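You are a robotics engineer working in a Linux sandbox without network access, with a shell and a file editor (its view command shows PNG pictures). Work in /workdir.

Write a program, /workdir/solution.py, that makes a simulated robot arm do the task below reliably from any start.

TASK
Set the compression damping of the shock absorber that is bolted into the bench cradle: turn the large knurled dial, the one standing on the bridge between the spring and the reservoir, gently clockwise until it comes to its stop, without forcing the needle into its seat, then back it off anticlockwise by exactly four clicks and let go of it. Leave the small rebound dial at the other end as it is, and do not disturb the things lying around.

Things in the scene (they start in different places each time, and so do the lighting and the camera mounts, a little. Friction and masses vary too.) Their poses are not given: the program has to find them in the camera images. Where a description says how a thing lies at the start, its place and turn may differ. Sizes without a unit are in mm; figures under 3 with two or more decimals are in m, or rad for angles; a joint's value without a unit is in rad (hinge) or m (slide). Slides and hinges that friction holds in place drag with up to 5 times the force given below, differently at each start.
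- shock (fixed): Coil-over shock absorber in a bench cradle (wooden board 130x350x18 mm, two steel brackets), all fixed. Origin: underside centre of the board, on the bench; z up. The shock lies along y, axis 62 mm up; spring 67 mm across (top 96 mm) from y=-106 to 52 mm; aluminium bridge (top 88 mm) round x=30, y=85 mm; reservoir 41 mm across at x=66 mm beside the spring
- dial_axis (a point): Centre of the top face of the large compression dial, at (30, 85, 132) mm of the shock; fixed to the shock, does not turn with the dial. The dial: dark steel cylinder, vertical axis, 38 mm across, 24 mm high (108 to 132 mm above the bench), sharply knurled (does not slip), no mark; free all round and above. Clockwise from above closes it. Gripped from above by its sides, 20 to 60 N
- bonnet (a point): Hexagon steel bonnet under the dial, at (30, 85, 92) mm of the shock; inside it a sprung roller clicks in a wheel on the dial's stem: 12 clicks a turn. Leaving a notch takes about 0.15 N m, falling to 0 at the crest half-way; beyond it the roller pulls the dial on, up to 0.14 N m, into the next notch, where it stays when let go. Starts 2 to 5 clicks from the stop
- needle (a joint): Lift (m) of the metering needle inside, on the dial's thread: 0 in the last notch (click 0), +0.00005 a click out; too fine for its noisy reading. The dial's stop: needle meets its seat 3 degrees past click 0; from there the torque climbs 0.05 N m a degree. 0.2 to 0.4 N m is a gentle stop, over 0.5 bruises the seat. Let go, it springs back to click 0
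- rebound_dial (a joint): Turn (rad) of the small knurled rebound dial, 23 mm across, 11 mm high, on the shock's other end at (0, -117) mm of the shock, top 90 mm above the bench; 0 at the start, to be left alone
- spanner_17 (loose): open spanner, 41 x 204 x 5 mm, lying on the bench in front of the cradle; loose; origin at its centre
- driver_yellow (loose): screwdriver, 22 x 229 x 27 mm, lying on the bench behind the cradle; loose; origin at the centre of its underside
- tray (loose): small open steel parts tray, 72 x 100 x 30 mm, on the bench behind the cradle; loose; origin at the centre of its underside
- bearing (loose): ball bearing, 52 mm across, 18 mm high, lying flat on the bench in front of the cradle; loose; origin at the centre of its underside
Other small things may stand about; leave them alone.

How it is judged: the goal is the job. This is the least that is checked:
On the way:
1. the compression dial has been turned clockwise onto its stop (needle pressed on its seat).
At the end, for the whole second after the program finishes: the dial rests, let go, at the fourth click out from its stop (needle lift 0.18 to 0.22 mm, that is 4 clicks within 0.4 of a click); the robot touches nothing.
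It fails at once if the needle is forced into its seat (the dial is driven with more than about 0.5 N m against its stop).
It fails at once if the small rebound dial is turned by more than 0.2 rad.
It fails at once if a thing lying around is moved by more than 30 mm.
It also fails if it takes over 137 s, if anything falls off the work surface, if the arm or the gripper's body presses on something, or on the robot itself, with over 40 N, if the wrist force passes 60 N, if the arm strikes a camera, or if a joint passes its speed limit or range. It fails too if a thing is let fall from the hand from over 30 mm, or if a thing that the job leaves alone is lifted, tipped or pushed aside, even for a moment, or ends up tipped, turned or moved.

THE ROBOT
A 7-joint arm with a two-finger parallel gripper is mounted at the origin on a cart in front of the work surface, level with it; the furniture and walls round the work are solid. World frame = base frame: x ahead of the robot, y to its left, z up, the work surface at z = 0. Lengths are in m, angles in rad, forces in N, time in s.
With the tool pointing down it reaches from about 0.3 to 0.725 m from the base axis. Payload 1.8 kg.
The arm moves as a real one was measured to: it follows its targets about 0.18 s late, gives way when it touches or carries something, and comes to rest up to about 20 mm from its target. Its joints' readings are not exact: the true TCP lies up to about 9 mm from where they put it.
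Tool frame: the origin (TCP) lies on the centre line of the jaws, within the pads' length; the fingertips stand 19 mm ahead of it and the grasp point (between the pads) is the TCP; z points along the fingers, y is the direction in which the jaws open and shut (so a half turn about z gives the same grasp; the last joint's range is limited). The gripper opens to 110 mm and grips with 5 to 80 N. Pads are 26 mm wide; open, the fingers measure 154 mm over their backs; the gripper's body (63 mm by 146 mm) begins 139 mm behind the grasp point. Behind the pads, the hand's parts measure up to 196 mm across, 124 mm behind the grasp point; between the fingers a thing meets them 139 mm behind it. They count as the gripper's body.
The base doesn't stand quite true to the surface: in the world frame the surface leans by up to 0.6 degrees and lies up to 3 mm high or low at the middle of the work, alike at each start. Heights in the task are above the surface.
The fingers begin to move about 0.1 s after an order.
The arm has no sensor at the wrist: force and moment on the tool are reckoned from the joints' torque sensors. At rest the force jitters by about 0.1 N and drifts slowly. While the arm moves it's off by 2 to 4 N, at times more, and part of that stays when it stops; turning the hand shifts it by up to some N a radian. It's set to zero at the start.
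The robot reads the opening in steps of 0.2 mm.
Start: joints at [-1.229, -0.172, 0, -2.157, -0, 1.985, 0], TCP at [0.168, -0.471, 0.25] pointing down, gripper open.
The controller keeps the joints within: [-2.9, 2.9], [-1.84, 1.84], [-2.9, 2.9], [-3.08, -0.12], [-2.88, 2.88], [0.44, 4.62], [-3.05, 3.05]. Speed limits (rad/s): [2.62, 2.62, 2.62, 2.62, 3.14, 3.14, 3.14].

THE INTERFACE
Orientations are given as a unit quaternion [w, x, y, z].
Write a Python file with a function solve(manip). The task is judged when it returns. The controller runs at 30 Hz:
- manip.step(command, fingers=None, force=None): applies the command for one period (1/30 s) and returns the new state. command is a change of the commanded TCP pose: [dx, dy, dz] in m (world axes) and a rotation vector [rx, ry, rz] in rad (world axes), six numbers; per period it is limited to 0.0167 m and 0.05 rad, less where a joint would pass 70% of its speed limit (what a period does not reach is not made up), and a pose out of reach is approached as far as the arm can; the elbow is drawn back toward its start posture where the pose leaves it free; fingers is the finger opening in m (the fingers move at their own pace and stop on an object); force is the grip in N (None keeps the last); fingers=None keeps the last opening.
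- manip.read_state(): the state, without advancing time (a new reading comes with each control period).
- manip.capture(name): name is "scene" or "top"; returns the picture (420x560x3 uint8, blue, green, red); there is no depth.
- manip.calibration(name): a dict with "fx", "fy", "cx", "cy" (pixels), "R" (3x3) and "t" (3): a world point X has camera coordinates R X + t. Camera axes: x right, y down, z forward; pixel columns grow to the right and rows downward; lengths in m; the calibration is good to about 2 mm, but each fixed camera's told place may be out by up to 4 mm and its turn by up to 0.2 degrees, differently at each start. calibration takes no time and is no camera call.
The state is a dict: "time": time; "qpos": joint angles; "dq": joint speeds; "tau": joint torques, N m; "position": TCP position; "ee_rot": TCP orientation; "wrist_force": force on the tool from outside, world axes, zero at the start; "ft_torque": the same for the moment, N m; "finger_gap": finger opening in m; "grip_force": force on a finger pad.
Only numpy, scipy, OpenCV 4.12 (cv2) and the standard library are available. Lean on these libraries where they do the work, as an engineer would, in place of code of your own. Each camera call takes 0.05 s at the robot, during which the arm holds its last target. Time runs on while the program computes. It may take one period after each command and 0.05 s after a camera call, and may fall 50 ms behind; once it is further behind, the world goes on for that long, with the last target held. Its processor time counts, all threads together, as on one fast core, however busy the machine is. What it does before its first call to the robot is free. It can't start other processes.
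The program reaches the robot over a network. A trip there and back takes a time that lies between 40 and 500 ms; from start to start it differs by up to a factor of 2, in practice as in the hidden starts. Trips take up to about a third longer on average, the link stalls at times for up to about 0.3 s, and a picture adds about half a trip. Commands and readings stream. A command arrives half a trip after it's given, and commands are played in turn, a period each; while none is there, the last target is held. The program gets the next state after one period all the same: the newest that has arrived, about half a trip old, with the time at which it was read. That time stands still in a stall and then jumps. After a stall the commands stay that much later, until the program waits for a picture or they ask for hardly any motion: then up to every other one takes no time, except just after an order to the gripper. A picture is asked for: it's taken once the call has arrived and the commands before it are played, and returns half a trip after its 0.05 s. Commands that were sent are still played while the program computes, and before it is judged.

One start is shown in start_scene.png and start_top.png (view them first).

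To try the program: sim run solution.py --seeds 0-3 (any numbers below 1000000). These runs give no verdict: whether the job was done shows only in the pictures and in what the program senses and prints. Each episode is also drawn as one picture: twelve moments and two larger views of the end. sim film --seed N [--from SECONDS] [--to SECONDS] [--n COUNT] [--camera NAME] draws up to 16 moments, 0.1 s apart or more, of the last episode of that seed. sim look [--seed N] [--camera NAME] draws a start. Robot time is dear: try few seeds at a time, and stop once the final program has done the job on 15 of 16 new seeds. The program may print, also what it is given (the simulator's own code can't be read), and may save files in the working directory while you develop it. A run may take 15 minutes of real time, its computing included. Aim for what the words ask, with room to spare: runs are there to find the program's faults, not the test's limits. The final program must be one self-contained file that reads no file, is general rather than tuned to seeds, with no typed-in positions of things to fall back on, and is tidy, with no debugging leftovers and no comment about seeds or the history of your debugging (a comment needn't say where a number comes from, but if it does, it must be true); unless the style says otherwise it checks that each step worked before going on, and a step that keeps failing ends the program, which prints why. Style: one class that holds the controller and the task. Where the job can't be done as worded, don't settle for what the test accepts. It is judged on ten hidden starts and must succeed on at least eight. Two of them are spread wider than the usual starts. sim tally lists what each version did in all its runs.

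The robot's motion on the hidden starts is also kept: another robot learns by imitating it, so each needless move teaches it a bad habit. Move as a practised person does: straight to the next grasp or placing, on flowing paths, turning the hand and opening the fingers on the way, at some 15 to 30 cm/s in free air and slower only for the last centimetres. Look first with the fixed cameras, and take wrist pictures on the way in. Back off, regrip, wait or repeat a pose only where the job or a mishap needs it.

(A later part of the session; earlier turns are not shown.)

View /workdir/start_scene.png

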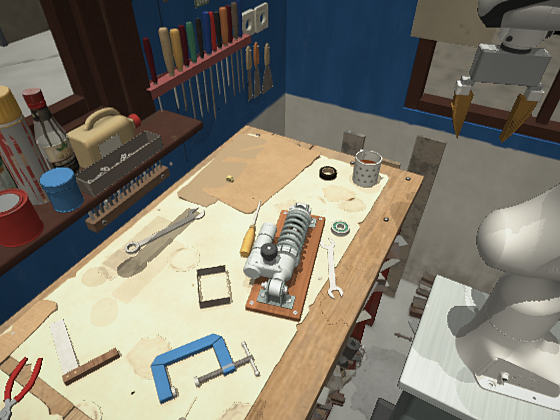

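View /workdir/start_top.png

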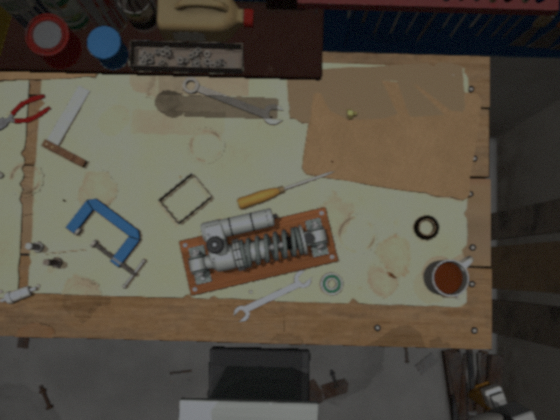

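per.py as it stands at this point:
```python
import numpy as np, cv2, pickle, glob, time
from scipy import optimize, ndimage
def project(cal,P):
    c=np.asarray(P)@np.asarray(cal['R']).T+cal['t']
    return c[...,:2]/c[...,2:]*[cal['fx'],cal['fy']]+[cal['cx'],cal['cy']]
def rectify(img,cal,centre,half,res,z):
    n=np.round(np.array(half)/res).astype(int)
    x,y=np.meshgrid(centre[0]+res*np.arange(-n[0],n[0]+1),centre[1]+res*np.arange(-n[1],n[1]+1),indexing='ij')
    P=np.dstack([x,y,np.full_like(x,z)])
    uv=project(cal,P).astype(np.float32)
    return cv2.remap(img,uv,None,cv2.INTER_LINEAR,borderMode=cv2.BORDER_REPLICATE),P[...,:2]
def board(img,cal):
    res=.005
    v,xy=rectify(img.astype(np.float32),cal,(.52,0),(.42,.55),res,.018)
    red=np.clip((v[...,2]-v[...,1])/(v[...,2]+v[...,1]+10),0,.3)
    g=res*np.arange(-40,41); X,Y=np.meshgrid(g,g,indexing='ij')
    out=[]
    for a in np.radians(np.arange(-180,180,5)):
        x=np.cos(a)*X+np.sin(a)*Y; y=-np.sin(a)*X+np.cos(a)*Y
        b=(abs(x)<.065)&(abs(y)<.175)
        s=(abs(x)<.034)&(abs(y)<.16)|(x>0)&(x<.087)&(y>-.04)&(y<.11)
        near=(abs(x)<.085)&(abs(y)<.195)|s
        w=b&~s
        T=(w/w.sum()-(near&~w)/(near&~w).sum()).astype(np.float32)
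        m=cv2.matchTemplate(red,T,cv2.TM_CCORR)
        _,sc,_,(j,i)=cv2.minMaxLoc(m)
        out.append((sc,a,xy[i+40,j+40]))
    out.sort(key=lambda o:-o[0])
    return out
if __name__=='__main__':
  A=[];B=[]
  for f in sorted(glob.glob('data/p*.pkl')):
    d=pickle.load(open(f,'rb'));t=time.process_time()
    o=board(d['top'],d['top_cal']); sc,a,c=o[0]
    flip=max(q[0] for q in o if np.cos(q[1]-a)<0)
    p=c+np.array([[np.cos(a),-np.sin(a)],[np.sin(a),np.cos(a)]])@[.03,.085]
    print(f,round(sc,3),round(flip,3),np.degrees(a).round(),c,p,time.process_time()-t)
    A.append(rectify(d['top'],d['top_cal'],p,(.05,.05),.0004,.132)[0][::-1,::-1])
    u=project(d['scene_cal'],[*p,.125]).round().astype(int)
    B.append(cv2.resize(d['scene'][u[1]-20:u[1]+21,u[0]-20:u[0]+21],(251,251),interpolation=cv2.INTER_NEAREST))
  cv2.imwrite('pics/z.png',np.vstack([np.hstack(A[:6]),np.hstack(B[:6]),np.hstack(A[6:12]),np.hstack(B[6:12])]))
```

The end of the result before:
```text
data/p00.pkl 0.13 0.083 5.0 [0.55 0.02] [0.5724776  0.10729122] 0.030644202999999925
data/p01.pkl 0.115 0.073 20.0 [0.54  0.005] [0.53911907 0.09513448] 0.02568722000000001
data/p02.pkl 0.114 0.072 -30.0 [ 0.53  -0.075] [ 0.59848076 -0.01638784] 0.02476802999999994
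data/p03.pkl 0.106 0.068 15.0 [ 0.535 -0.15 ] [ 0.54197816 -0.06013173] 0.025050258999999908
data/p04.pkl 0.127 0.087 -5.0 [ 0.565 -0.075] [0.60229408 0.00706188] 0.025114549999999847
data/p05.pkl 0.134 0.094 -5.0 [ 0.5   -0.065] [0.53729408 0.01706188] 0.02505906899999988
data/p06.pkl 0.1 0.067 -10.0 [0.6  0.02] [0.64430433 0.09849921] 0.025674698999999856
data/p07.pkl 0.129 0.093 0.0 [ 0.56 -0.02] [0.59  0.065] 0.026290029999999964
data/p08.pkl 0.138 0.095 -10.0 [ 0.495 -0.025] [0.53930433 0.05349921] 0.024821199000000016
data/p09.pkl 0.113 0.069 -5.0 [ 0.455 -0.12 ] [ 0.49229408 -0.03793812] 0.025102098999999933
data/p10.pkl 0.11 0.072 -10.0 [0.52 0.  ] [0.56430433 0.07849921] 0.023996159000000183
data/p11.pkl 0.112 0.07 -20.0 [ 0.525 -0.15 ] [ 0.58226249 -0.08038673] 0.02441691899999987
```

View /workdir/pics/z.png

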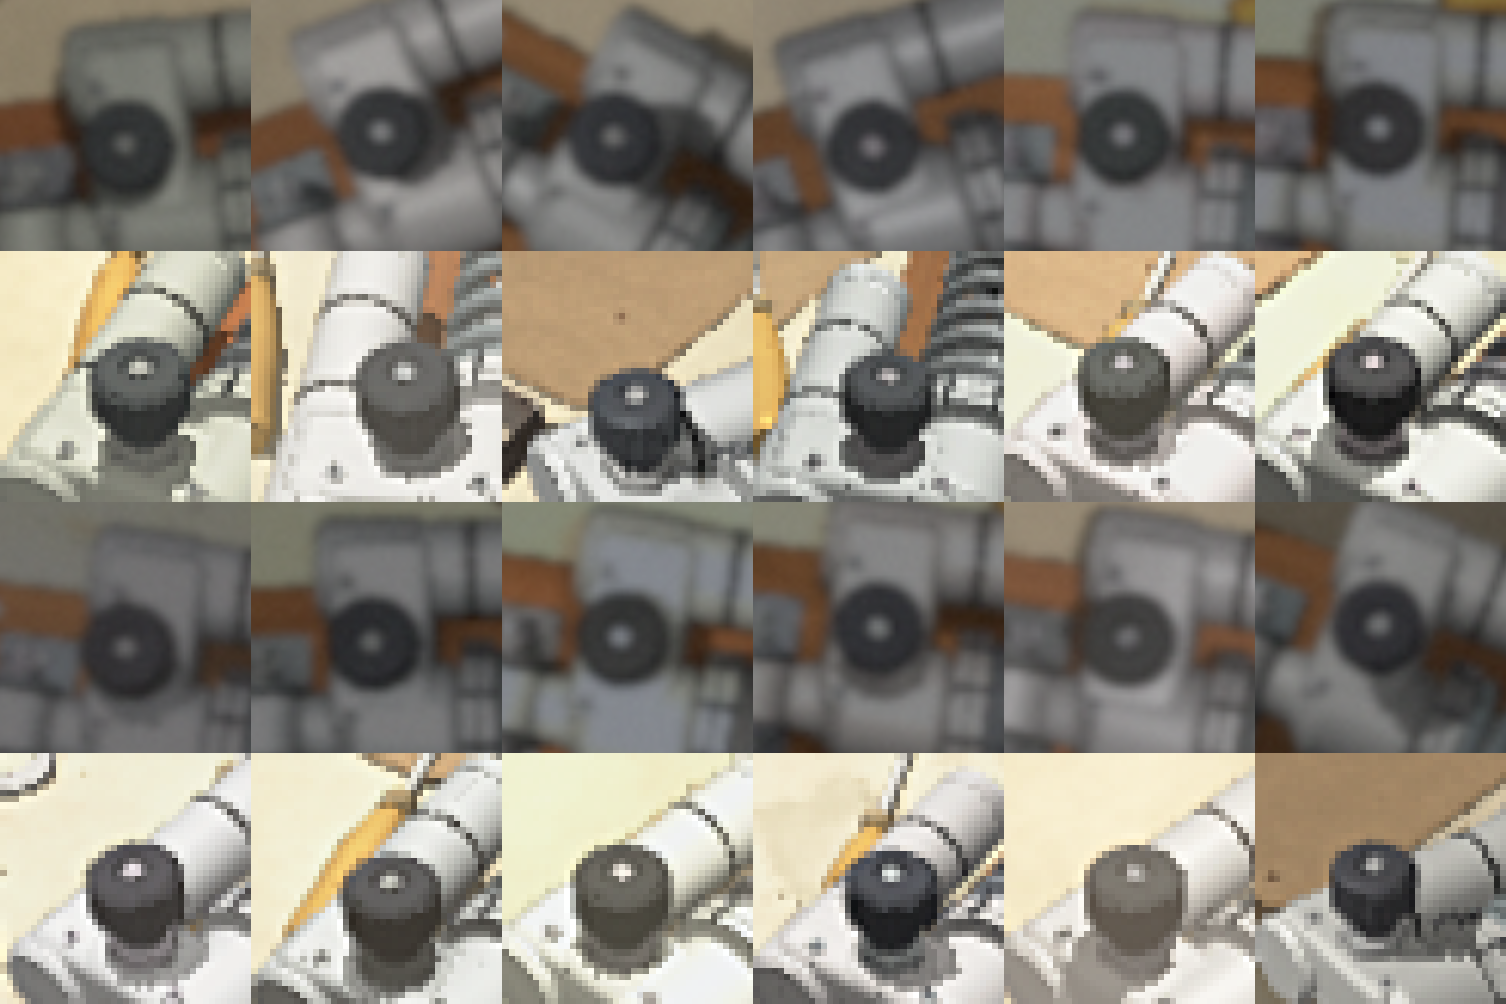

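```bash
cd /workdir; cat >> per.py <<'E'
def hub(img,cal,guess):
    res=.0005
    grey=np.log(img.astype(np.float32).mean(2)+10)
    v,xy=rectify(grey,cal,guess,(.05,.05),res,.132)
    g=res*np.arange(-48,49); r=np.hypot(*np.meshgrid(g,g))
    ring=(r>.007)&(r<.017); scr=r<.003; rim=(r>.020)&(r<.024)
    mean=lambda im,k: cv2.matchTemplate(im,(k/k.sum()).astype(np.float32),cv2.TM_CCORR)
    mr=mean(v,ring); sd=np.sqrt(np.maximum(mean(v*v,ring)-mr**2,0))
    m=(mean(v,scr)-mr)+.5*(mean(v,rim)-mr)-sd
    _,sc,_,(j,i)=cv2.minMaxLoc(m)
    m2=m.copy(); m2[max(i-12,0):i+13,max(j-12,0):j+13]=-9
    return xy[i+48,j+48],sc,m2.max()
def fuse(cals,pts):
    A=[np.array([[0,0,1/.003]])];b=[np.array([.132/.003])]
    for cal,p in zip(cals,pts):
        C=-np.asarray(cal['R']).T@cal['t']; d=np.r_[p,.132]-C; d/=np.linalg.norm(d)
        N=(np.eye(3)-np.outer(d,d))/.003
        A.append(N);b.append(N@C)
    return np.linalg.lstsq(np.vstack(A),np.concatenate(b),rcond=None)[0]
def find(d):
    sc,a,c=board(d['top'],d['top_cal'])[0]
    p=c+np.array([[np.cos(a),-np.sin(a)],[np.sin(a),np.cos(a)]])@[.03,.085]
    t=hub(d['top'],d['top_cal'],p); s=hub(d['scene'],d['scene_cal'],t[0])
    return t,s,fuse([d['top_cal'],d['scene_cal']],[t[0],s[0]])
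E
python3 - <<'E'
from per import *
for f in sorted(glob.glob('data/p*.pkl')):
    t,s,X=find(pickle.load(open(f,'rb')))
    print(np.round(t[1:],2),np.round(s[1:],2),((s[0]-t[0])*1e3).round(1),X.round(4))
E
mkdir -p logs
cat > exp.py <<'E'
import sys; 
import numpy as np, cv2, pickle, os
from scipy.spatial.transform import Rotation as Ro
E
sed -n '3,/^if __name__/p' per.py | head -n -1 >> exp.py; sed -n '/^def hub/,$p' per.py >> exp.py
cat >> exp.py <<'E'
def solve(m):
    d={}
    for n in ("top","scene"):
        d[n]=m.capture(n); d[n+"_cal"]=m.calibration(n)
    X=find(d)[2]; print(X)
    s=m.read_state(); L=[]; pics=[]
    R0=Ro.from_quat(s['ee_rot'],scalar_first=True)
    yaw=lambda s: np.arctan2(*Ro.from_quat(s['ee_rot'],scalar_first=True).as_matrix()[1::-1,0])
    cmd=np.r_[s['position'],yaw(s)]
    st={'s':s,'cmd':cmd}
    def go(c,ph,f=None,F=None):
        dd=c-st['cmd']; st['cmd']=c.copy()
        st['s']=m.step([*dd[:3],0,0,dd[3]],f,F); L.append(dict(st['s'],cmd=c.copy(),ph=ph))
    def move(c,T,ph,f=None,F=None):
        a=st['cmd'].copy(); n=int(T*30)
        for u in np.arange(1,n+1)/n: go(a+(c-a)*(10*u**3-15*u**4+6*u**5),ph,f,F)
    y=np.arctan2(X[1],X[0])+0.5
    tgt=np.r_[X[:2],.127,y]
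    move(tgt+[0,0,.07,0],3.2,'fly',.08)
    move(st['cmd'],1.2,'hover')
    e=tgt+[0,0,.07,0]-np.r_[st['s']['position'],yaw(st['s'])]; print('err',e)
    pics.append(m.capture('scene'))
    move(tgt+e,1.2,'down')
    move(st['cmd'],1.2,'hover2')
    print('err',tgt-np.r_[st['s']['position'],yaw(st['s'])])
    pics.append(m.capture('scene'))
    move(st['cmd'],2,'grip',.02,30)
    pics.append(m.capture('scene'))
    for k in range(120): go(st['cmd']-[0,0,0,np.radians(.5)],'cw')
    move(st['cmd'],1.2,'hold')
    for k in range(120): go(st['cmd']+[0,0,0,np.radians(1)],'ccw')
    move(st['cmd'],1.2,'hold')
    move(st['cmd'],1.2,'open',.07)
    move(st['cmd']+[0,0,.06,0],1,'up')
    k=len(os.listdir("/workdir/logs"))
    pickle.dump(dict(L=L,pics=pics,d=d,X=X),open(f"/workdir/logs/l{k:03d}.pkl","wb"))
E
sim run exp.py --seeds 0-1
cat > pl.py <<'E'
import pickle,sys,numpy as np
import matplotlib; matplotlib.use('Agg'); import matplotlib.pyplot as P
E
python3 pl.py
```

```text
[0.57 0.12] [0.51 0.29] [3. 0.] [0.5652 0.1076 0.1323]
[0.75 0.17] [0.61 0.16] [-8.5  1.5] [0.5327 0.0923 0.1307]
[0.66 0.11] [0.7  0.24] [-7.5  9. ] [ 0.5918 -0.0096  0.1292]
[0.79 0.13] [0.59 0.24] [2. 3.] [ 0.5347 -0.0571  0.1315]
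[0.81 0.05] [0.61 0.1 ] [ 5.  -0.5] [0.5998 0.01   0.1326]
[0.85 0.08] [0.74 0.2 ] [5.  0.5] [0.538  0.0188 0.1324]
[0.64 0.16] [0.83 0.14] [3.5 1.5] [0.6374 0.0989 0.132 ]
[0.79 0.08] [0.61 0.1 ] [-4.5  3.5] [0.5822 0.0676 0.1307]
[0.83 0.06] [0.82 0.14] [4.5 1. ] [0.5373 0.0568 0.1323]
[0.8  0.11] [0.78 0.13] [-8.   3.5] [ 0.4886 -0.0379  0.1305]
[0.59 0.08] [0.5 0.1] [-1.5  1.5] [0.5594 0.0798 0.1315]
[0.79 0.08] [0.7  0.22] [3.5 1. ] [ 0.5844 -0.0792  0.1321]
seed 0: ran (26.81 s)
  peaks (forces smoothed over 0.04 s; joint_speed as a share of its limit): {'wrist_N': 12.2, 'joint_speed': 0.25}
  printed:
    [0.53271711 0.09225483 0.13067397]
    err [ 0.00610113 -0.00055453  0.00205272  0.01638021]
    err [-0.00220745 -0.00010388 -0.00119139 -0.00032279]
seed 1: ran (25.89 s)
  peaks (forces smoothed over 0.04 s; joint_speed as a share of its limit): {'wrist_N': 13.58, 'joint_speed': 0.25}
  printed:
    [0.56522593 0.10761263 0.13233945]
    err [0.002126   0.00032723 0.00349329 0.01421867]
    err [ 0.00129444  0.00105011 -0.00298466 -0.0011467 ]
seed 0 drawn, picture: /workdir/pics/film_14_0.png
seed 1 drawn, picture: /workdir/pics/film_14_1.png
2 run
Traceback (most recent call last):
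  File "/workdir/pl.py", line 2, in <module>
    import matplotlib; matplotlib.use('Agg'); import matplotlib.pyplot as P
    ^^^^^^^^^^^^^^^^^
ModuleNotFoundError: No module named 'matplotlib'
```

```bash
cd /workdir; cat > pl.py <<'E'
import pickle,sys,numpy as np,cv2
from scipy.spatial.transform import Rotation as Ro
COL=[(200,0,0),(0,150,0),(0,0,220),(0,0,0),(200,0,200)]
def panel(x,ys,title,W=780,H=220):
    im=np.full((H,W,3),255,np.uint8); ys=[np.asarray(y) for y in ys]
    lo=min(y.min() for y in ys);hi=max(y.max() for y in ys)+1e-9
    fx=lambda v:50+(v-x.min())/(np.ptp(x)+1e-9)*(W-60); fy=lambda v:H-15-(v-lo)/(hi-lo)*(H-30)
    def ticks(a,b,n):
        s=10**np.floor(np.log10((b-a)/n)); s*=min(k for k in(1,2,5,10) if (b-a)/(s*k)<=n); return np.arange(np.ceil(a/s)*s,b,s)
    for v in ticks(lo,hi,9): cv2.line(im,(50,int(fy(v))),(W,int(fy(v))),(220,)*3); cv2.putText(im,f'{v:.3g}' if abs(v)>1e-9 else '0',(0,int(fy(v))+4),0,.38,(0,0,0))
    for v in ticks(x.min(),x.max(),20): cv2.line(im,(int(fx(v)),0),(int(fx(v)),H-15),(220,)*3); cv2.putText(im,f'{v:.3g}',(int(fx(v))-8,H-3),0,.38,(0,0,0))
    for y,c in zip(ys,COL): cv2.polylines(im,[np.c_[fx(x),fy(y)].astype(np.int32)],False,c,1,cv2.LINE_AA)
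    cv2.putText(im,title,(55,12),0,.45,(0,0,0)); return im
def load(f):
    D=pickle.load(open(f,'rb'));L=D['L']
    A={k:np.array([l[k] for l in L]) for k in L[0]}
    M=Ro.from_quat(A['ee_rot'],scalar_first=True).as_matrix(); A['M']=M
    A['yaw']=np.unwrap(np.arctan2(M[:,1,0],M[:,0,0])); return D,A
def plots(f,t0=0):
    D,A=load(f); k=A['time']>t0; A={n:v[k] for n,v in A.items()}; t=A['time']
    return np.vstack([panel(t,np.degrees([A['yaw'],A['cmd'][:,3]]),f+' yaw, cmd'),
     panel(t,[*np.clip((A['position']-D['X'])*1e3,-15,15).T[:2],np.clip((A['position'][:,2]-.127)*1e3,-15,15),*np.clip((A['cmd'][:,:2]-D['X'][:2])*1e3,-15,15).T],'pos xyz, cmd xy'),
     panel(t,A['wrist_force'].T,'F'),panel(t,[A['ft_torque'][:,2],-A['tau'][:,6]],'Mz, -tau7'),
     panel(t,[A['finger_gap']*1e3,A['grip_force']],'gap,grip'),panel(t,[*A['ft_torque'].T[:2],*np.degrees(A['M'][:,:2,2].T)],'Mx My tiltx tilty')])
if __name__=='__main__':
    cv2.imwrite('pics/pl.png',np.hstack([plots(f'logs/l{int(n):03d}.pkl',float(sys.argv[1])) for n in sys.argv[2:]]))
E
python3 pl.py 0 0 1
```

View /workdir/pics/pl.png

View /workdir/pics/film_14_0.png

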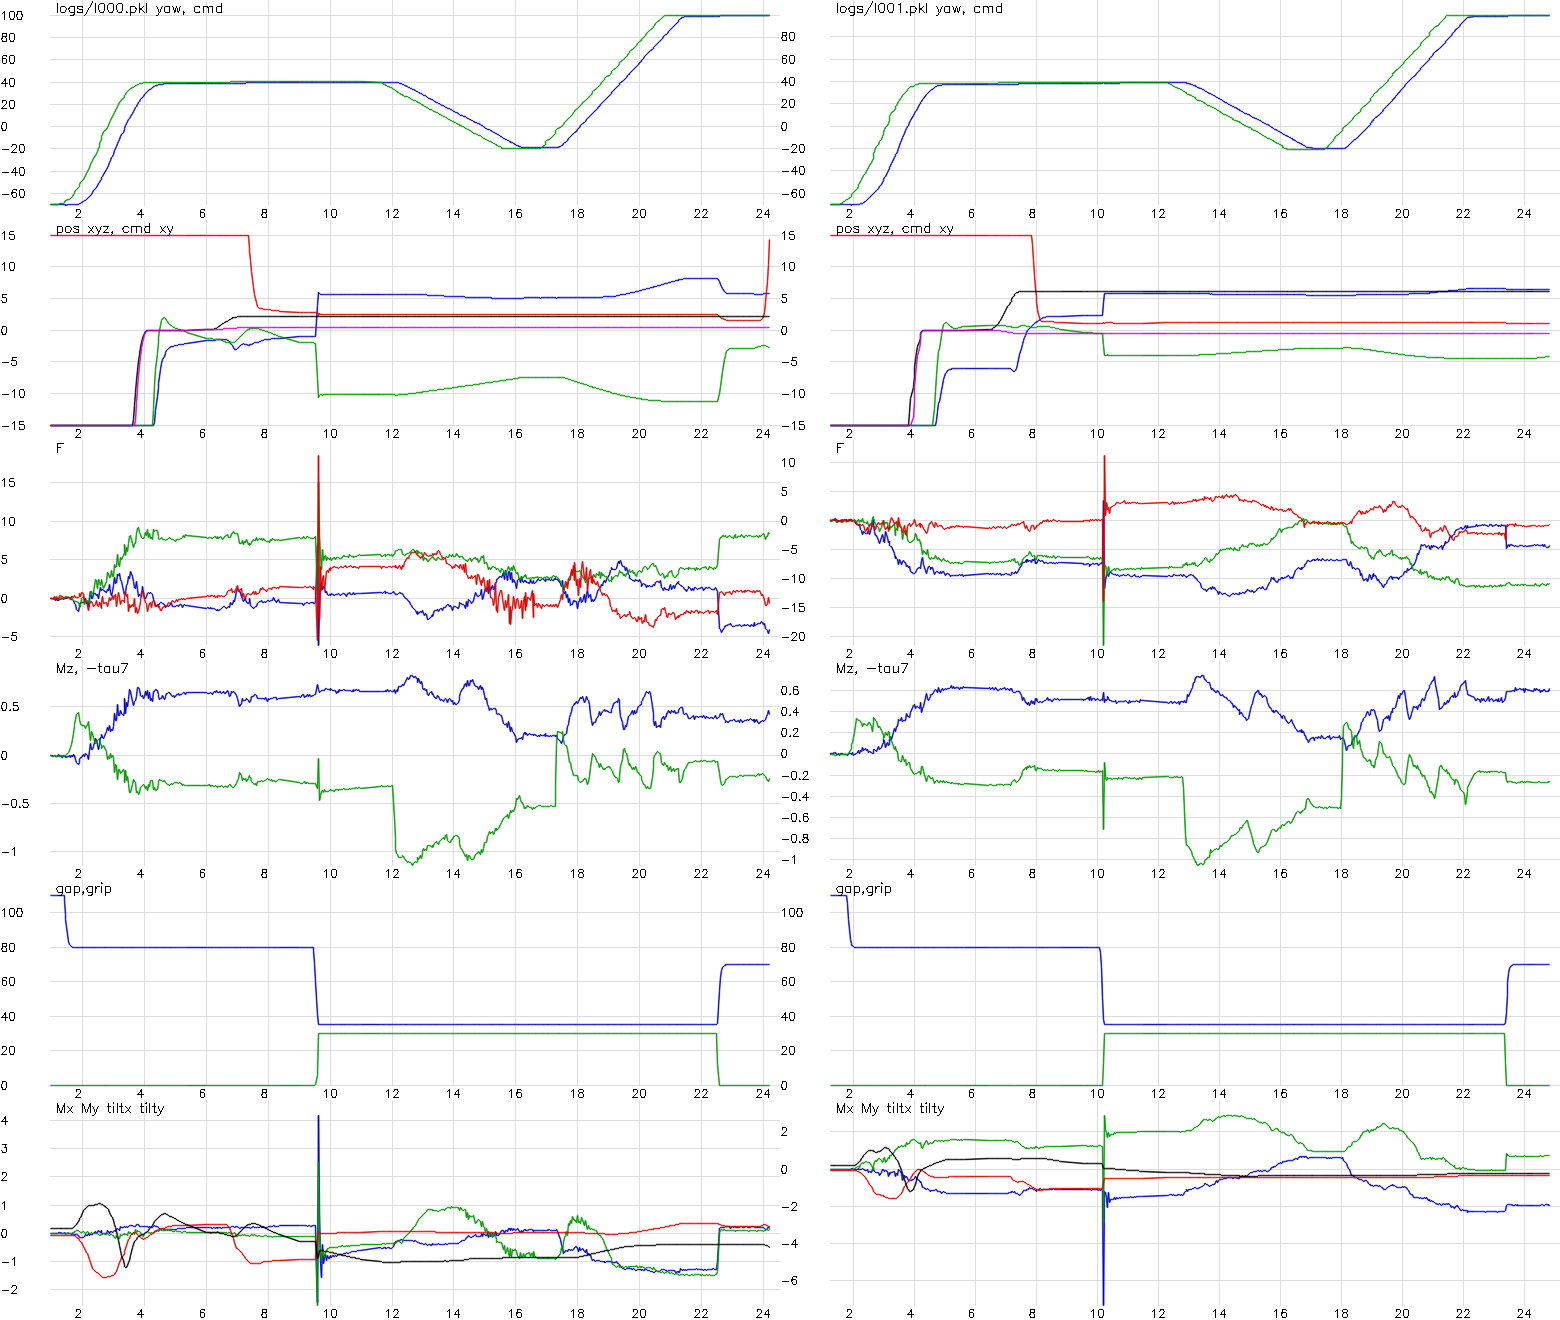

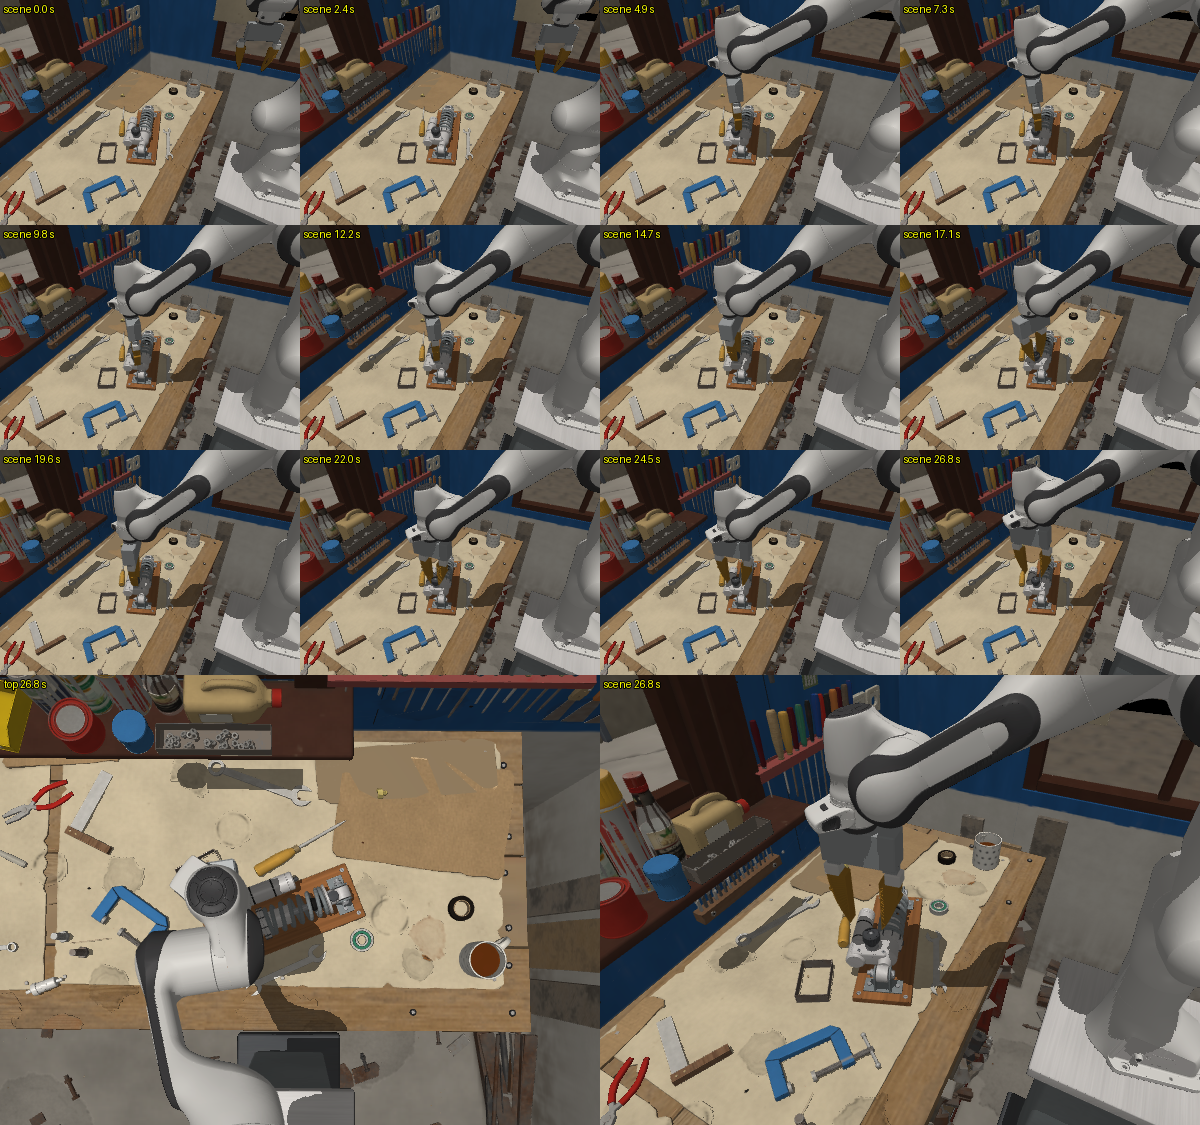

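```bash
cd /workdir; cat > pa.py <<'E'
from pl import *
C=[]
for n in sys.argv[1:]:
    D,A=load(f'logs/l{int(n):03d}.pkl'); k=np.isin(A['ph'],['cw','hold','ccw']); A={n:v[k] for n,v in A.items()}
    a=np.degrees(A['yaw'][0]-A['yaw']); Ft=np.einsum('nji,nj->ni',A['M'],A['wrist_force'])
    Mt=np.einsum('nji,nj->ni',A['M'],A['ft_torque'])
    C.append(np.vstack([panel(a,[A['ft_torque'][:,2],-Mt[:,2]],'Mz',H=300),panel(a,[A['tau'][:,6]],'tau7',H=400),panel(a,[A['tau'][:,6]-A['ft_torque'][:,2]],'diff',H=300),panel(a,Ft.T,'Ftool'),panel(a,[np.degrees(A['dq'][:,6])],'dq7')]))
cv2.imwrite('pics/pl.png',np.hstack(C))
E
python3 pa.py 0 1
python3 - <<'E'
from pl import *
R=[]
for n in (0,1):
    D,A=load(f'logs/l{n:03d}.pkl'); from per import project
    u=project(D['d']['scene_cal'],D['X']+[0,0,.03]).round().astype(int)
    R.append(np.hstack([cv2.resize(p[u[1]-50:u[1]+40,u[0]-45:u[0]+45],None,fx=5,fy=5,interpolation=cv2.INTER_CUBIC) for p in D['pics']]))
    print(A['qpos'][300].round(2))
cv2.imwrite('pics/z.png',np.vstack(R))
E
```

View /workdir/pics/pl.png

View /workdir/pics/z.png

```text
[ 0.14  0.18  0.03 -2.05 -0.03  2.23 -0.35]
[ 0.12  0.1   0.05 -2.17 -0.01  2.25 -0.39]
```

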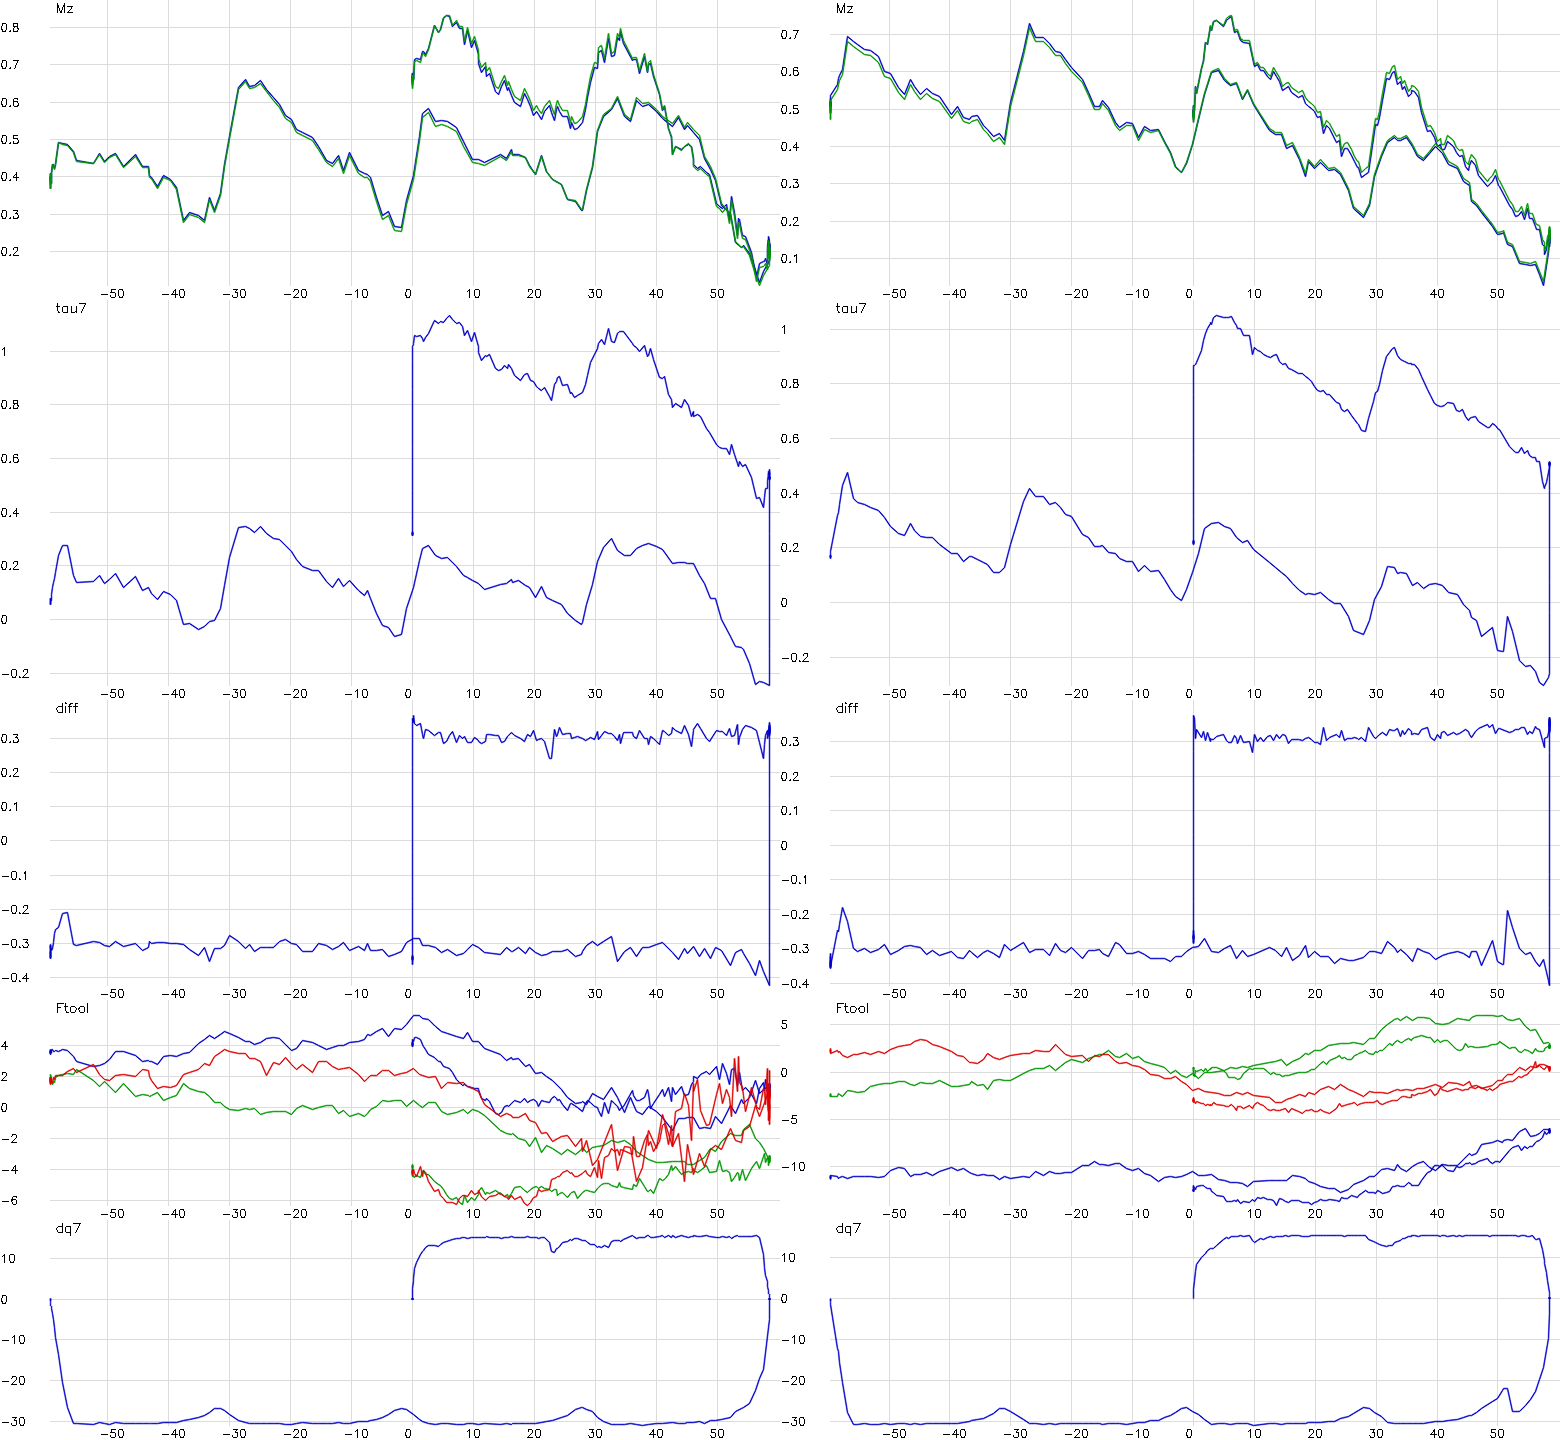

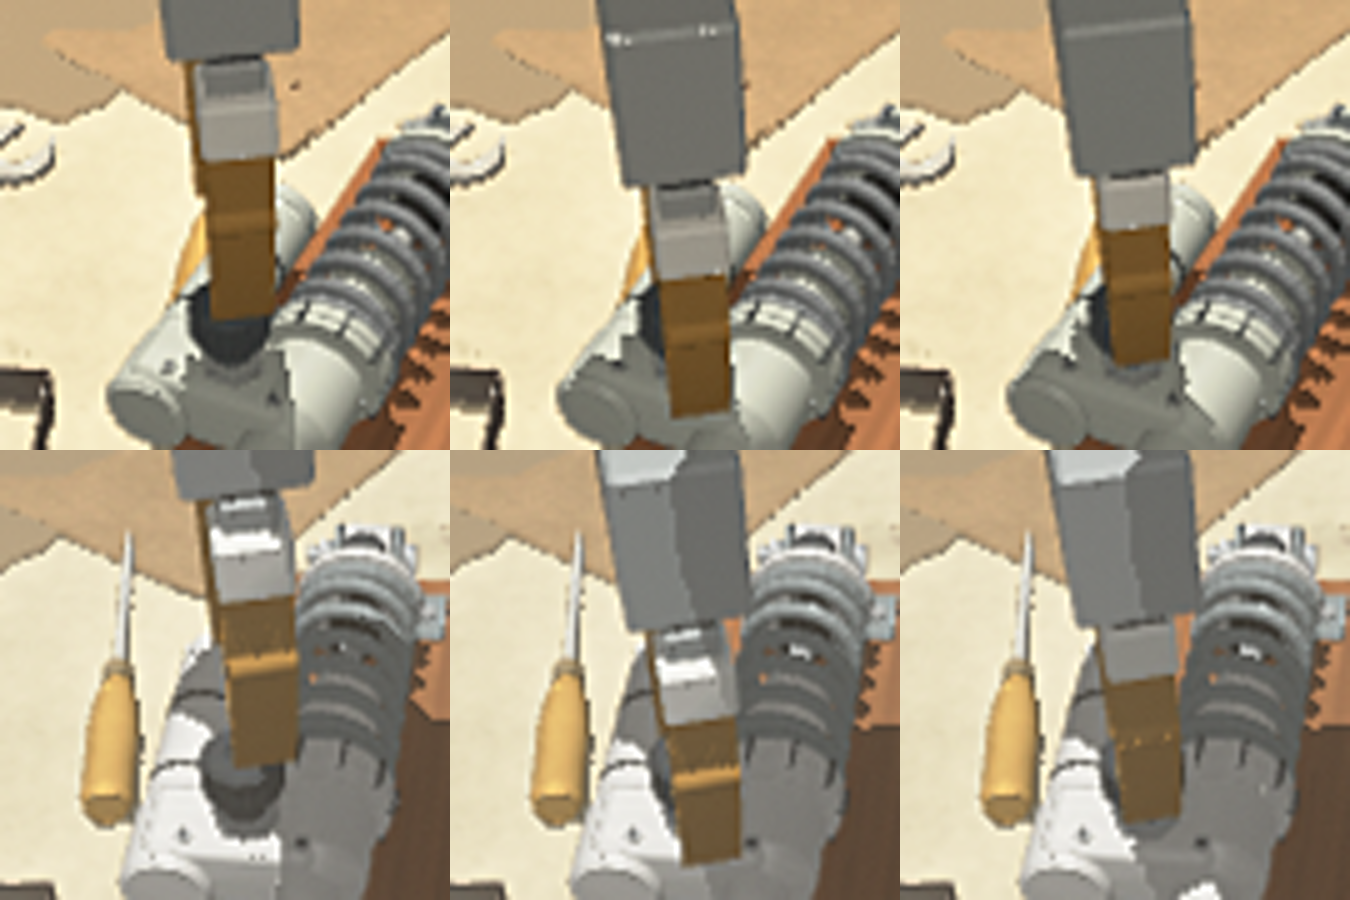

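```bash
cd /workdir; cat > solution.py <<'E'
"""Set a shock absorber's compression damping: dial in to its stop, then four clicks out.

The dial is found with both fixed cameras, gripped from above and turned about its own
axis. Readings come too late to halt a steady turn at the stop, but the stop lies just past
a notch. So the hand is never sent further than a gentle press past the next notch until
the torque has shown that this notch is not the last.
"""
import cv2
import numpy as np
from scipy.interpolate import BPoly
from scipy.spatial.transform import Rotation

DT = 1 / 30

# The shock, in its own frame (m).
BOARD_TOP = 0.018
DIAL_XY = np.array([0.030, 0.085])
DIAL_TOP = 0.132
DIAL_WIDTH = 0.038

# Reaching and gripping (m, s, rad, N).
GRIP_HEIGHT = 0.128
GRIP_YAW = 0.65          # from the dial's bearing; leaves the last joint room both ways
REGRIP_YAW = 1.0
GRIP_FORCE = 30.0
OPENING = 0.080
TRAVEL_SPEED = 0.28
FINGER_SPEED = 0.05
PLACE_TOLERANCE = 0.003

# Turning (degrees clockwise from the grip, s, N m).
CLICK = 30.0
FIRST_STOP, LAST_STOP = 2, 5
CLICKS_OUT = 4
PRESS = 8.0              # past a notch; a gentle press if the stop is there
WRIST_GIVE = 2.0         # the hand stays about this far behind its target under load
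TURN_SPEED = 50.0
TURN_ACCELERATION = 150.0
SEAT_TORQUE = 0.11       # a rise above this is the stop
CLICK_TORQUE = 0.05      # a weaker ripple is no click


class StepFailed(Exception):
    """A step did not work; the message says why."""


class DamperSetter:
    """The controller and the task."""

    def __init__(self, manip):
        self.manip = manip
        self.state = manip.read_state()
        self.target = np.r_[self.state["position"], self.yaw()]   # x, y, z, yaw
        self.grip_yaw = None     # hand's yaw when the dial was gripped
        self.rest_offset = None  # target less TCP while nothing pushes the hand
        self.turn_rate = 0.0
        self.trace = []          # (angle, torque) while turning
        self.phase = 0.0         # angle of the notch in which the dial was gripped

    def run(self):
        dial = self.find_dial()
        self.reach(dial)
        try:
            self.grip()
            stop = self.turn_to_stop()
            self.back_off(stop)
        finally:
            self.let_go()
        print(f"Stop felt {stop} clicks in; dial left {CLICKS_OUT} clicks out.")

    # ---- Seeing ----

    def find_dial(self):
        """Centre of the dial's top face in the world."""
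        for _ in range(3):
            views = [(self.manip.capture(n), self.manip.calibration(n)) for n in ("top", "scene")]
            guess = self.match_board(*views[0])
            if guess is None:
                continue
            sights = [(cal, self.match_dial(image, cal, guess)) for image, cal in views]
            sights = [(cal, xy) for cal, xy in sights if xy is not None]
            if sights and np.linalg.norm(sights[0][1] - sights[-1][1]) < 0.025:
                return self.triangulate(sights)
        raise StepFailed("the cameras do not show the shock's dial")

    @staticmethod
    def grid(centre, half_size, pitch):
        """World x, y of a regular grid; rows run along x."""
        counts = np.round(np.array(half_size) / pitch)
        axes = [c + pitch * np.arange(-n, n + 1) for c, n in zip(centre, counts)]
        return np.dstack(np.meshgrid(*axes, indexing="ij"))

    @staticmethod
    def rectify(image, cal, xy, height):
        """The picture resampled on a grid in a level plane."""
        points = np.dstack([xy, np.full(xy.shape[:2], height)]) @ np.transpose(cal["R"]) + cal["t"]
        pixels = points[..., :2] / points[..., 2:] * [cal["fx"], cal["fy"]] + [cal["cx"], cal["cy"]]
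        return cv2.remap(image.astype(np.float32), pixels.astype(np.float32), None,
                         cv2.INTER_LINEAR, borderMode=cv2.BORDER_REPLICATE)

    @staticmethod
    def mean_under(image, mask):
        """Mean of the image under the mask, centred on each pixel."""
        return cv2.filter2D(image, -1, (mask / mask.sum()).astype(np.float32))

    def match_board(self, image, cal):
        """Rough place of the dial, from the red board that shows round the grey shock."""
        pitch = 0.005
        xy = self.grid((0.52, 0.0), (0.42, 0.55), pitch)
        _, green, red = cv2.split(self.rectify(image, cal, xy, BOARD_TOP))
        redness = np.clip((red - green) / (red + green + 10), 0, 0.3)
        patch = self.grid((0, 0), (0.2, 0.2), pitch)
        best_score, best = 0.05, None
        for yaw in np.radians(np.arange(-180, 180, 5)):
            turn = Rotation.from_euler("z", yaw).as_matrix()[:2, :2]
            x, y = np.moveaxis(patch @ turn, 2, 0)
            shock = (abs(x) < 0.034) & (abs(y) < 0.160)
            shock |= (x > 0) & (x < 0.087) & (y > -0.040) & (y < 0.110)
            wood = (abs(x) < 0.065) & (abs(y) < 0.175) & ~shock
            other = ((abs(x) < 0.085) & (abs(y) < 0.195) | shock) & ~wood
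            scores = self.mean_under(redness, wood) - self.mean_under(redness, other)
            _, score, _, (col, row) = cv2.minMaxLoc(scores)
            if score > best_score:
                best_score, best = score, xy[row, col] + turn @ DIAL_XY
        return best

    def match_dial(self, image, cal, guess):
        """Place of the dial's top face, an even dark disc round a bright screw."""
        pitch = 0.0005
        xy = self.grid(guess, (0.05, 0.05), pitch)
        grey = np.log(self.rectify(image, cal, xy, DIAL_TOP).mean(axis=2) + 10)
        radius = np.linalg.norm(self.grid((0, 0), (0.024, 0.024), pitch), axis=2)
        face = (radius > 0.007) & (radius < 0.017)
        dark = self.mean_under(grey, face)
        uneven = np.sqrt(np.maximum(self.mean_under(grey ** 2, face) - dark ** 2, 0))
        screw = self.mean_under(grey, radius < 0.003) - dark
        surround = self.mean_under(grey, (radius > 0.020) & (radius < 0.024)) - dark
        near = (np.linalg.norm(xy - guess, axis=2) < 0.026).astype(np.uint8)
        _, score, _, (col, row) = cv2.minMaxLoc(screw + surround / 2 - uneven, near)
        return xy[row, col] if score > 0.3 else None

    @staticmethod
    def triangulate(sights):
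        """The point nearest to the cameras' rays and to the dial's known height."""
        rows, sides = [[0, 0, 1]], [DIAL_TOP]
        for cal, xy in sights:
            eye = -np.transpose(cal["R"]) @ cal["t"]
            ray = np.r_[xy, DIAL_TOP] - eye
            across = np.eye(3) - np.outer(ray, ray) / (ray @ ray)
            rows.extend(across)
            sides.extend(across @ eye)
        return np.linalg.lstsq(np.array(rows), np.array(sides), rcond=None)[0]

    # ---- Moving ----

    def yaw(self):
        x_axis = Rotation.from_quat(np.roll(self.state["ee_rot"], -1)).apply([1, 0, 0])
        return np.arctan2(x_axis[1], x_axis[0])

    def step(self, target, fingers=None):
        """One period toward a pose (x, y, z, yaw) with the tool pointing down."""
        dx, dy, dz, dyaw = target - self.target
        self.target = np.array(target)
        self.state = self.manip.step([dx, dy, dz, 0, 0, dyaw], fingers, GRIP_FORCE)

    @staticmethod
    def ease(duration):
        """Progress from 0 to 1 at each period, starting and ending at rest."""
        u = np.linspace(0, 1, max(int(duration / DT), 2) + 1)[1:]
        return u ** 3 * (10 - 15 * u + 6 * u ** 2)

    def glide(self, goal, duration, fingers=None):
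        start = self.target
        for u in self.ease(duration):
            self.step(start + u * (goal - start), fingers)

    def wait_for(self, condition, seconds, complaint):
        for _ in range(int(seconds / DT)):
            if condition():
                return
            self.step(self.target)
        raise StepFailed(complaint)

    def reach(self, dial):
        """One sweep over the bench that curves down to put the pads either side of the dial."""
        goal = np.r_[dial[:2], GRIP_HEIGHT, np.arctan2(dial[1], dial[0]) + GRIP_YAW]
        above = np.r_[goal[:2], self.target[2], goal[3]]
        controls = np.array([self.target, above, above, (above + goal) / 2, goal])
        path = BPoly(controls[:, None], [0, 1])(np.linspace(0, 1, 400))
        length = np.r_[0, np.cumsum(np.linalg.norm(np.diff(path[:, :3], axis=0), axis=1))]
        done = speed = 0.0
        while length[-1] - done > 1e-4:
            left = length[-1] - done
            speed = min(speed + 0.6 * DT, TRAVEL_SPEED, 0.015 + 2.0 * left)
            done += min(speed * DT, left)
            self.step(np.array([np.interp(done, length, axis) for axis in path.T]), OPENING)
        self.settle(goal[:3])

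    def settle(self, place):
        """Take up what the arm falls short of its target."""
        for _ in range(4):
            self.wait_for(lambda: np.abs(self.state["dq"][:6]).max() < 0.025, 3,
                          "the arm does not come to rest")
            error = place - self.state["position"]
            if np.abs(error).max() < PLACE_TOLERANCE:
                return
            self.glide(self.target + np.r_[error, 0], 0.3)
            for _ in range(18):
                self.step(self.target)
        if np.linalg.norm(place - self.state["position"]) > 2 * PLACE_TOLERANCE:
            raise StepFailed("the hand does not get to the dial")

    # ---- Gripping ----

    def holding(self):
        return (abs(self.state["finger_gap"] - DIAL_WIDTH) < 0.005
                and self.state["grip_force"] > GRIP_FORCE / 2)

    def yielded(self):
        """The target moved a little toward where the dial has drawn the hand."""
        target = self.target.copy()
        target[:2] += 2.0 * DT * (self.state["position"][:2] + self.rest_offset - target[:2])
        return target

    def grip(self):
        """Close softly, letting the dial centre the hand."""
        self.rest_offset = self.target[:2] - self.state["position"][:2]
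        for gap in np.arange(OPENING, 0.025, -FINGER_SPEED * DT):
            self.step(self.target, gap)
        self.wait_for(self.holding, 2, "the fingers did not close on the dial")
        self.grip_yaw = self.yaw()

    def let_go(self):
        """Open softly and lift clear."""
        for gap in np.arange(0.030, 0.045, FINGER_SPEED * DT):
            self.step(self.target, gap)
        self.step(self.target, OPENING)
        for _ in range(5):
            self.step(self.target)
        self.glide(self.target + [0, 0, 0.07, 0], 0.8)
        self.wait_for(lambda: self.state["position"][2] > DIAL_TOP + 0.04
                      and self.state["finger_gap"] > OPENING - 0.005, 3,
                      "the hand did not come clear of the dial")

    # ---- Turning ----

    def angle(self):
        """How far the hand has turned clockwise since the grip, in degrees."""
        return (np.degrees(self.grip_yaw - self.yaw()) + 135) % 360 - 135

    def turn_until(self, goal, condition):
        """Turn the target smoothly toward an angle, recording the torque, until a condition holds."""
        for _ in range(int(8 / DT)):
            if condition():
                return
            left = goal - np.degrees(self.grip_yaw - self.target[3])
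            change = TURN_ACCELERATION * DT
            wanted = np.sign(left) * min(TURN_SPEED, 4.0 * abs(left) + 4.0, abs(left) / DT)
            self.turn_rate = np.clip(wanted, min(self.turn_rate, 0) - change,
                                     max(self.turn_rate, 0) + change)
            self.step(self.yielded() - [0, 0, 0, np.radians(self.turn_rate * DT)])
            if not self.holding():
                raise StepFailed("the dial slipped out of the fingers")
            self.trace.append((self.angle(), self.state["ft_torque"][2]))
        raise StepFailed("the dial does not follow the hand")

    def torques(self, low, high):
        """The recorded torque on an even grid of angles."""
        angle, torque = np.transpose(sorted(self.trace))
        grid = np.arange(low, high, 0.25)
        return grid, np.interp(grid, angle, torque)

    @staticmethod
    def ripple(angle):
        """Shape of the roller's torque against the angle from a notch."""
        return np.interp(angle, [-2.5, 2.5], [-1, 1], period=CLICK)

    def fit_clicks(self, low, high):
        """Phase and strength of the clicks in the torque, apart from the sensor's drift."""
        angle, torque = self.torques(low, high)
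        drift = np.vander((angle - angle.mean()) / CLICK, 3)
        fits = []
        for phase in np.arange(-12, 12.1, 0.25):
            model = np.c_[self.ripple(angle - phase), drift]
            weights = np.linalg.lstsq(model, torque, rcond=None)[0]
            if weights[0] > CLICK_TORQUE:
                fits.append((np.std(torque - model @ weights), phase, weights[0]))
        if not fits:
            raise StepFailed("no clicks are felt as the hand turns")
        return min(fits)[1:]

    def seat_torque(self, notch):
        """How much the torque has risen since the roller left a notch."""
        before = self.torques(notch + 2.5, notch + 4.5)[1].mean()
        now = np.mean([torque for _, torque in self.trace[-4:]])
        return now - before + 0.05

    def turn_to_stop(self):
        """Turn in click by click; returns the number of the click that has the stop."""
        self.turn_until(FIRST_STOP * CLICK, lambda: self.angle() > 1.4 * CLICK)
        self.phase, strength = self.fit_clicks(0.3 * CLICK, 1.4 * CLICK)
        print("phase", self.phase, strength)
        for click in range(FIRST_STOP, LAST_STOP + 1):
            notch = self.phase + click * CLICK
            self.turn_until(notch + PRESS + WRIST_GIVE, lambda: self.angle() > notch + PRESS - 0.7)
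            print(click, self.seat_torque(notch), self.state["time"])
            if self.seat_torque(notch) > SEAT_TORQUE:
                return click
        raise StepFailed(f"no stop is felt within {LAST_STOP} clicks")

    def back_off(self, stop):
        """Turn out to the wanted notch and check that the clicks came where they should."""
        notch = self.phase + (stop - CLICKS_OUT) * CLICK
        self.trace = []
        self.turn_until(notch - WRIST_GIVE / 2, lambda: self.angle() < notch + 2.5)
        phase, strength = self.fit_clicks(notch + 5, notch + (CLICKS_OUT - 0.5) * CLICK)
        print("back", phase, strength)
        if abs(phase - self.phase) > CLICK / 4:
            raise StepFailed("the dial slipped on the way out")


def solve(manip):
    try:
        DamperSetter(manip).run()
    except StepFailed as failure:
        print(f"Stopped: {failure}.")
E
cat > wrap.txt <<'E'

import pickle, os
_solve=solve
class W:
    def __init__(s,m):
        s.m=m; s.L=[]; s.d={}; st=m.read_state()
        x=Rotation.from_quat(np.roll(st["ee_rot"],-1)).apply([1,0,0]); s.c=np.r_[st['position'],np.arctan2(x[1],x[0])]
    def read_state(s): return s.m.read_state()
    def capture(s,n): s.d[n]=s.m.capture(n); return s.d[n]
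    def calibration(s,n): s.d[n+'_cal']=s.m.calibration(n); return s.d[n+'_cal']
    def step(s,c,f=None,F=None):
        import sys
        st=s.m.step(c,f,F); s.c=s.c+np.array(c)[[0,1,2,5]]
        fr=sys._getframe(1); names=[]
        while fr.f_code.co_name!='run' and fr.f_back: names.append(fr.f_code.co_name); fr=fr.f_back
        s.L.append(dict(st,cmd=s.c,ph=names[-1],sub='/'.join(names))); return st
_fd=DamperSetter.find_dial
def fd(self):
    X=_fd(self); self.manip.X=X; return X+OFFSET
OFFSET=np.zeros(3)
DamperSetter.find_dial=fd
def solve(m):
    w=W(m); _solve(w)
    k=0
    while True:
        try: f=open(f"/workdir/logs/l{k:03d}.pkl","xb"); break
        except FileExistsError: k+=1
    pickle.dump(dict(L=w.L,d=w.d,X=w.X),f); f.close(); print('log',k,w.X.round(3))
E
cat solution.py wrap.txt > dev.py; sim run dev.py --seeds 0-3
```

```text
seed 0: ran (10.18 s, 0.32 s of it while the program computed)
  peaks (forces smoothed over 0.04 s; joint_speed as a share of its limit): {'wrist_N': 1.49, 'joint_speed': 0.22}
  printed:
    Stopped: the arm does not come to rest.
    log 4 [0.533 0.092 0.131]
seed 1: ran (9.9 s, 0.31 s of it while the program computed)
  peaks (forces smoothed over 0.04 s; joint_speed as a share of its limit): {'wrist_N': 1.43, 'joint_speed': 0.23}
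  printed:
    Stopped: the arm does not come to rest.
    log 2 [0.565 0.108 0.132]
seed 2: ran (9.77 s, 0.32 s of it while the program computed)
  peaks (forces smoothed over 0.04 s; joint_speed as a share of its limit): {'wrist_N': 1.48, 'joint_speed': 0.21}
  printed:
    Stopped: the arm does not come to rest.
    log 3 [ 0.592 -0.01   0.129]
seed 3: ran (9.57 s, 0.32 s of it while the program computed)
  peaks (forces smoothed over 0.04 s; joint_speed as a share of its limit): {'wrist_N': 1.62, 'joint_speed': 0.18}
  printed:
    Stopped: the arm does not come to rest.
    log 5 [ 0.535 -0.057  0.132]
seed 0 drawn, picture: /workdir/pics/film_18_0.png
seed 1 drawn, picture: /workdir/pics/film_18_1.png
seed 2 drawn, picture: /workdir/pics/film_18_2.png
seed 3 drawn, picture: /workdir/pics/film_18_3.png
4 run
```

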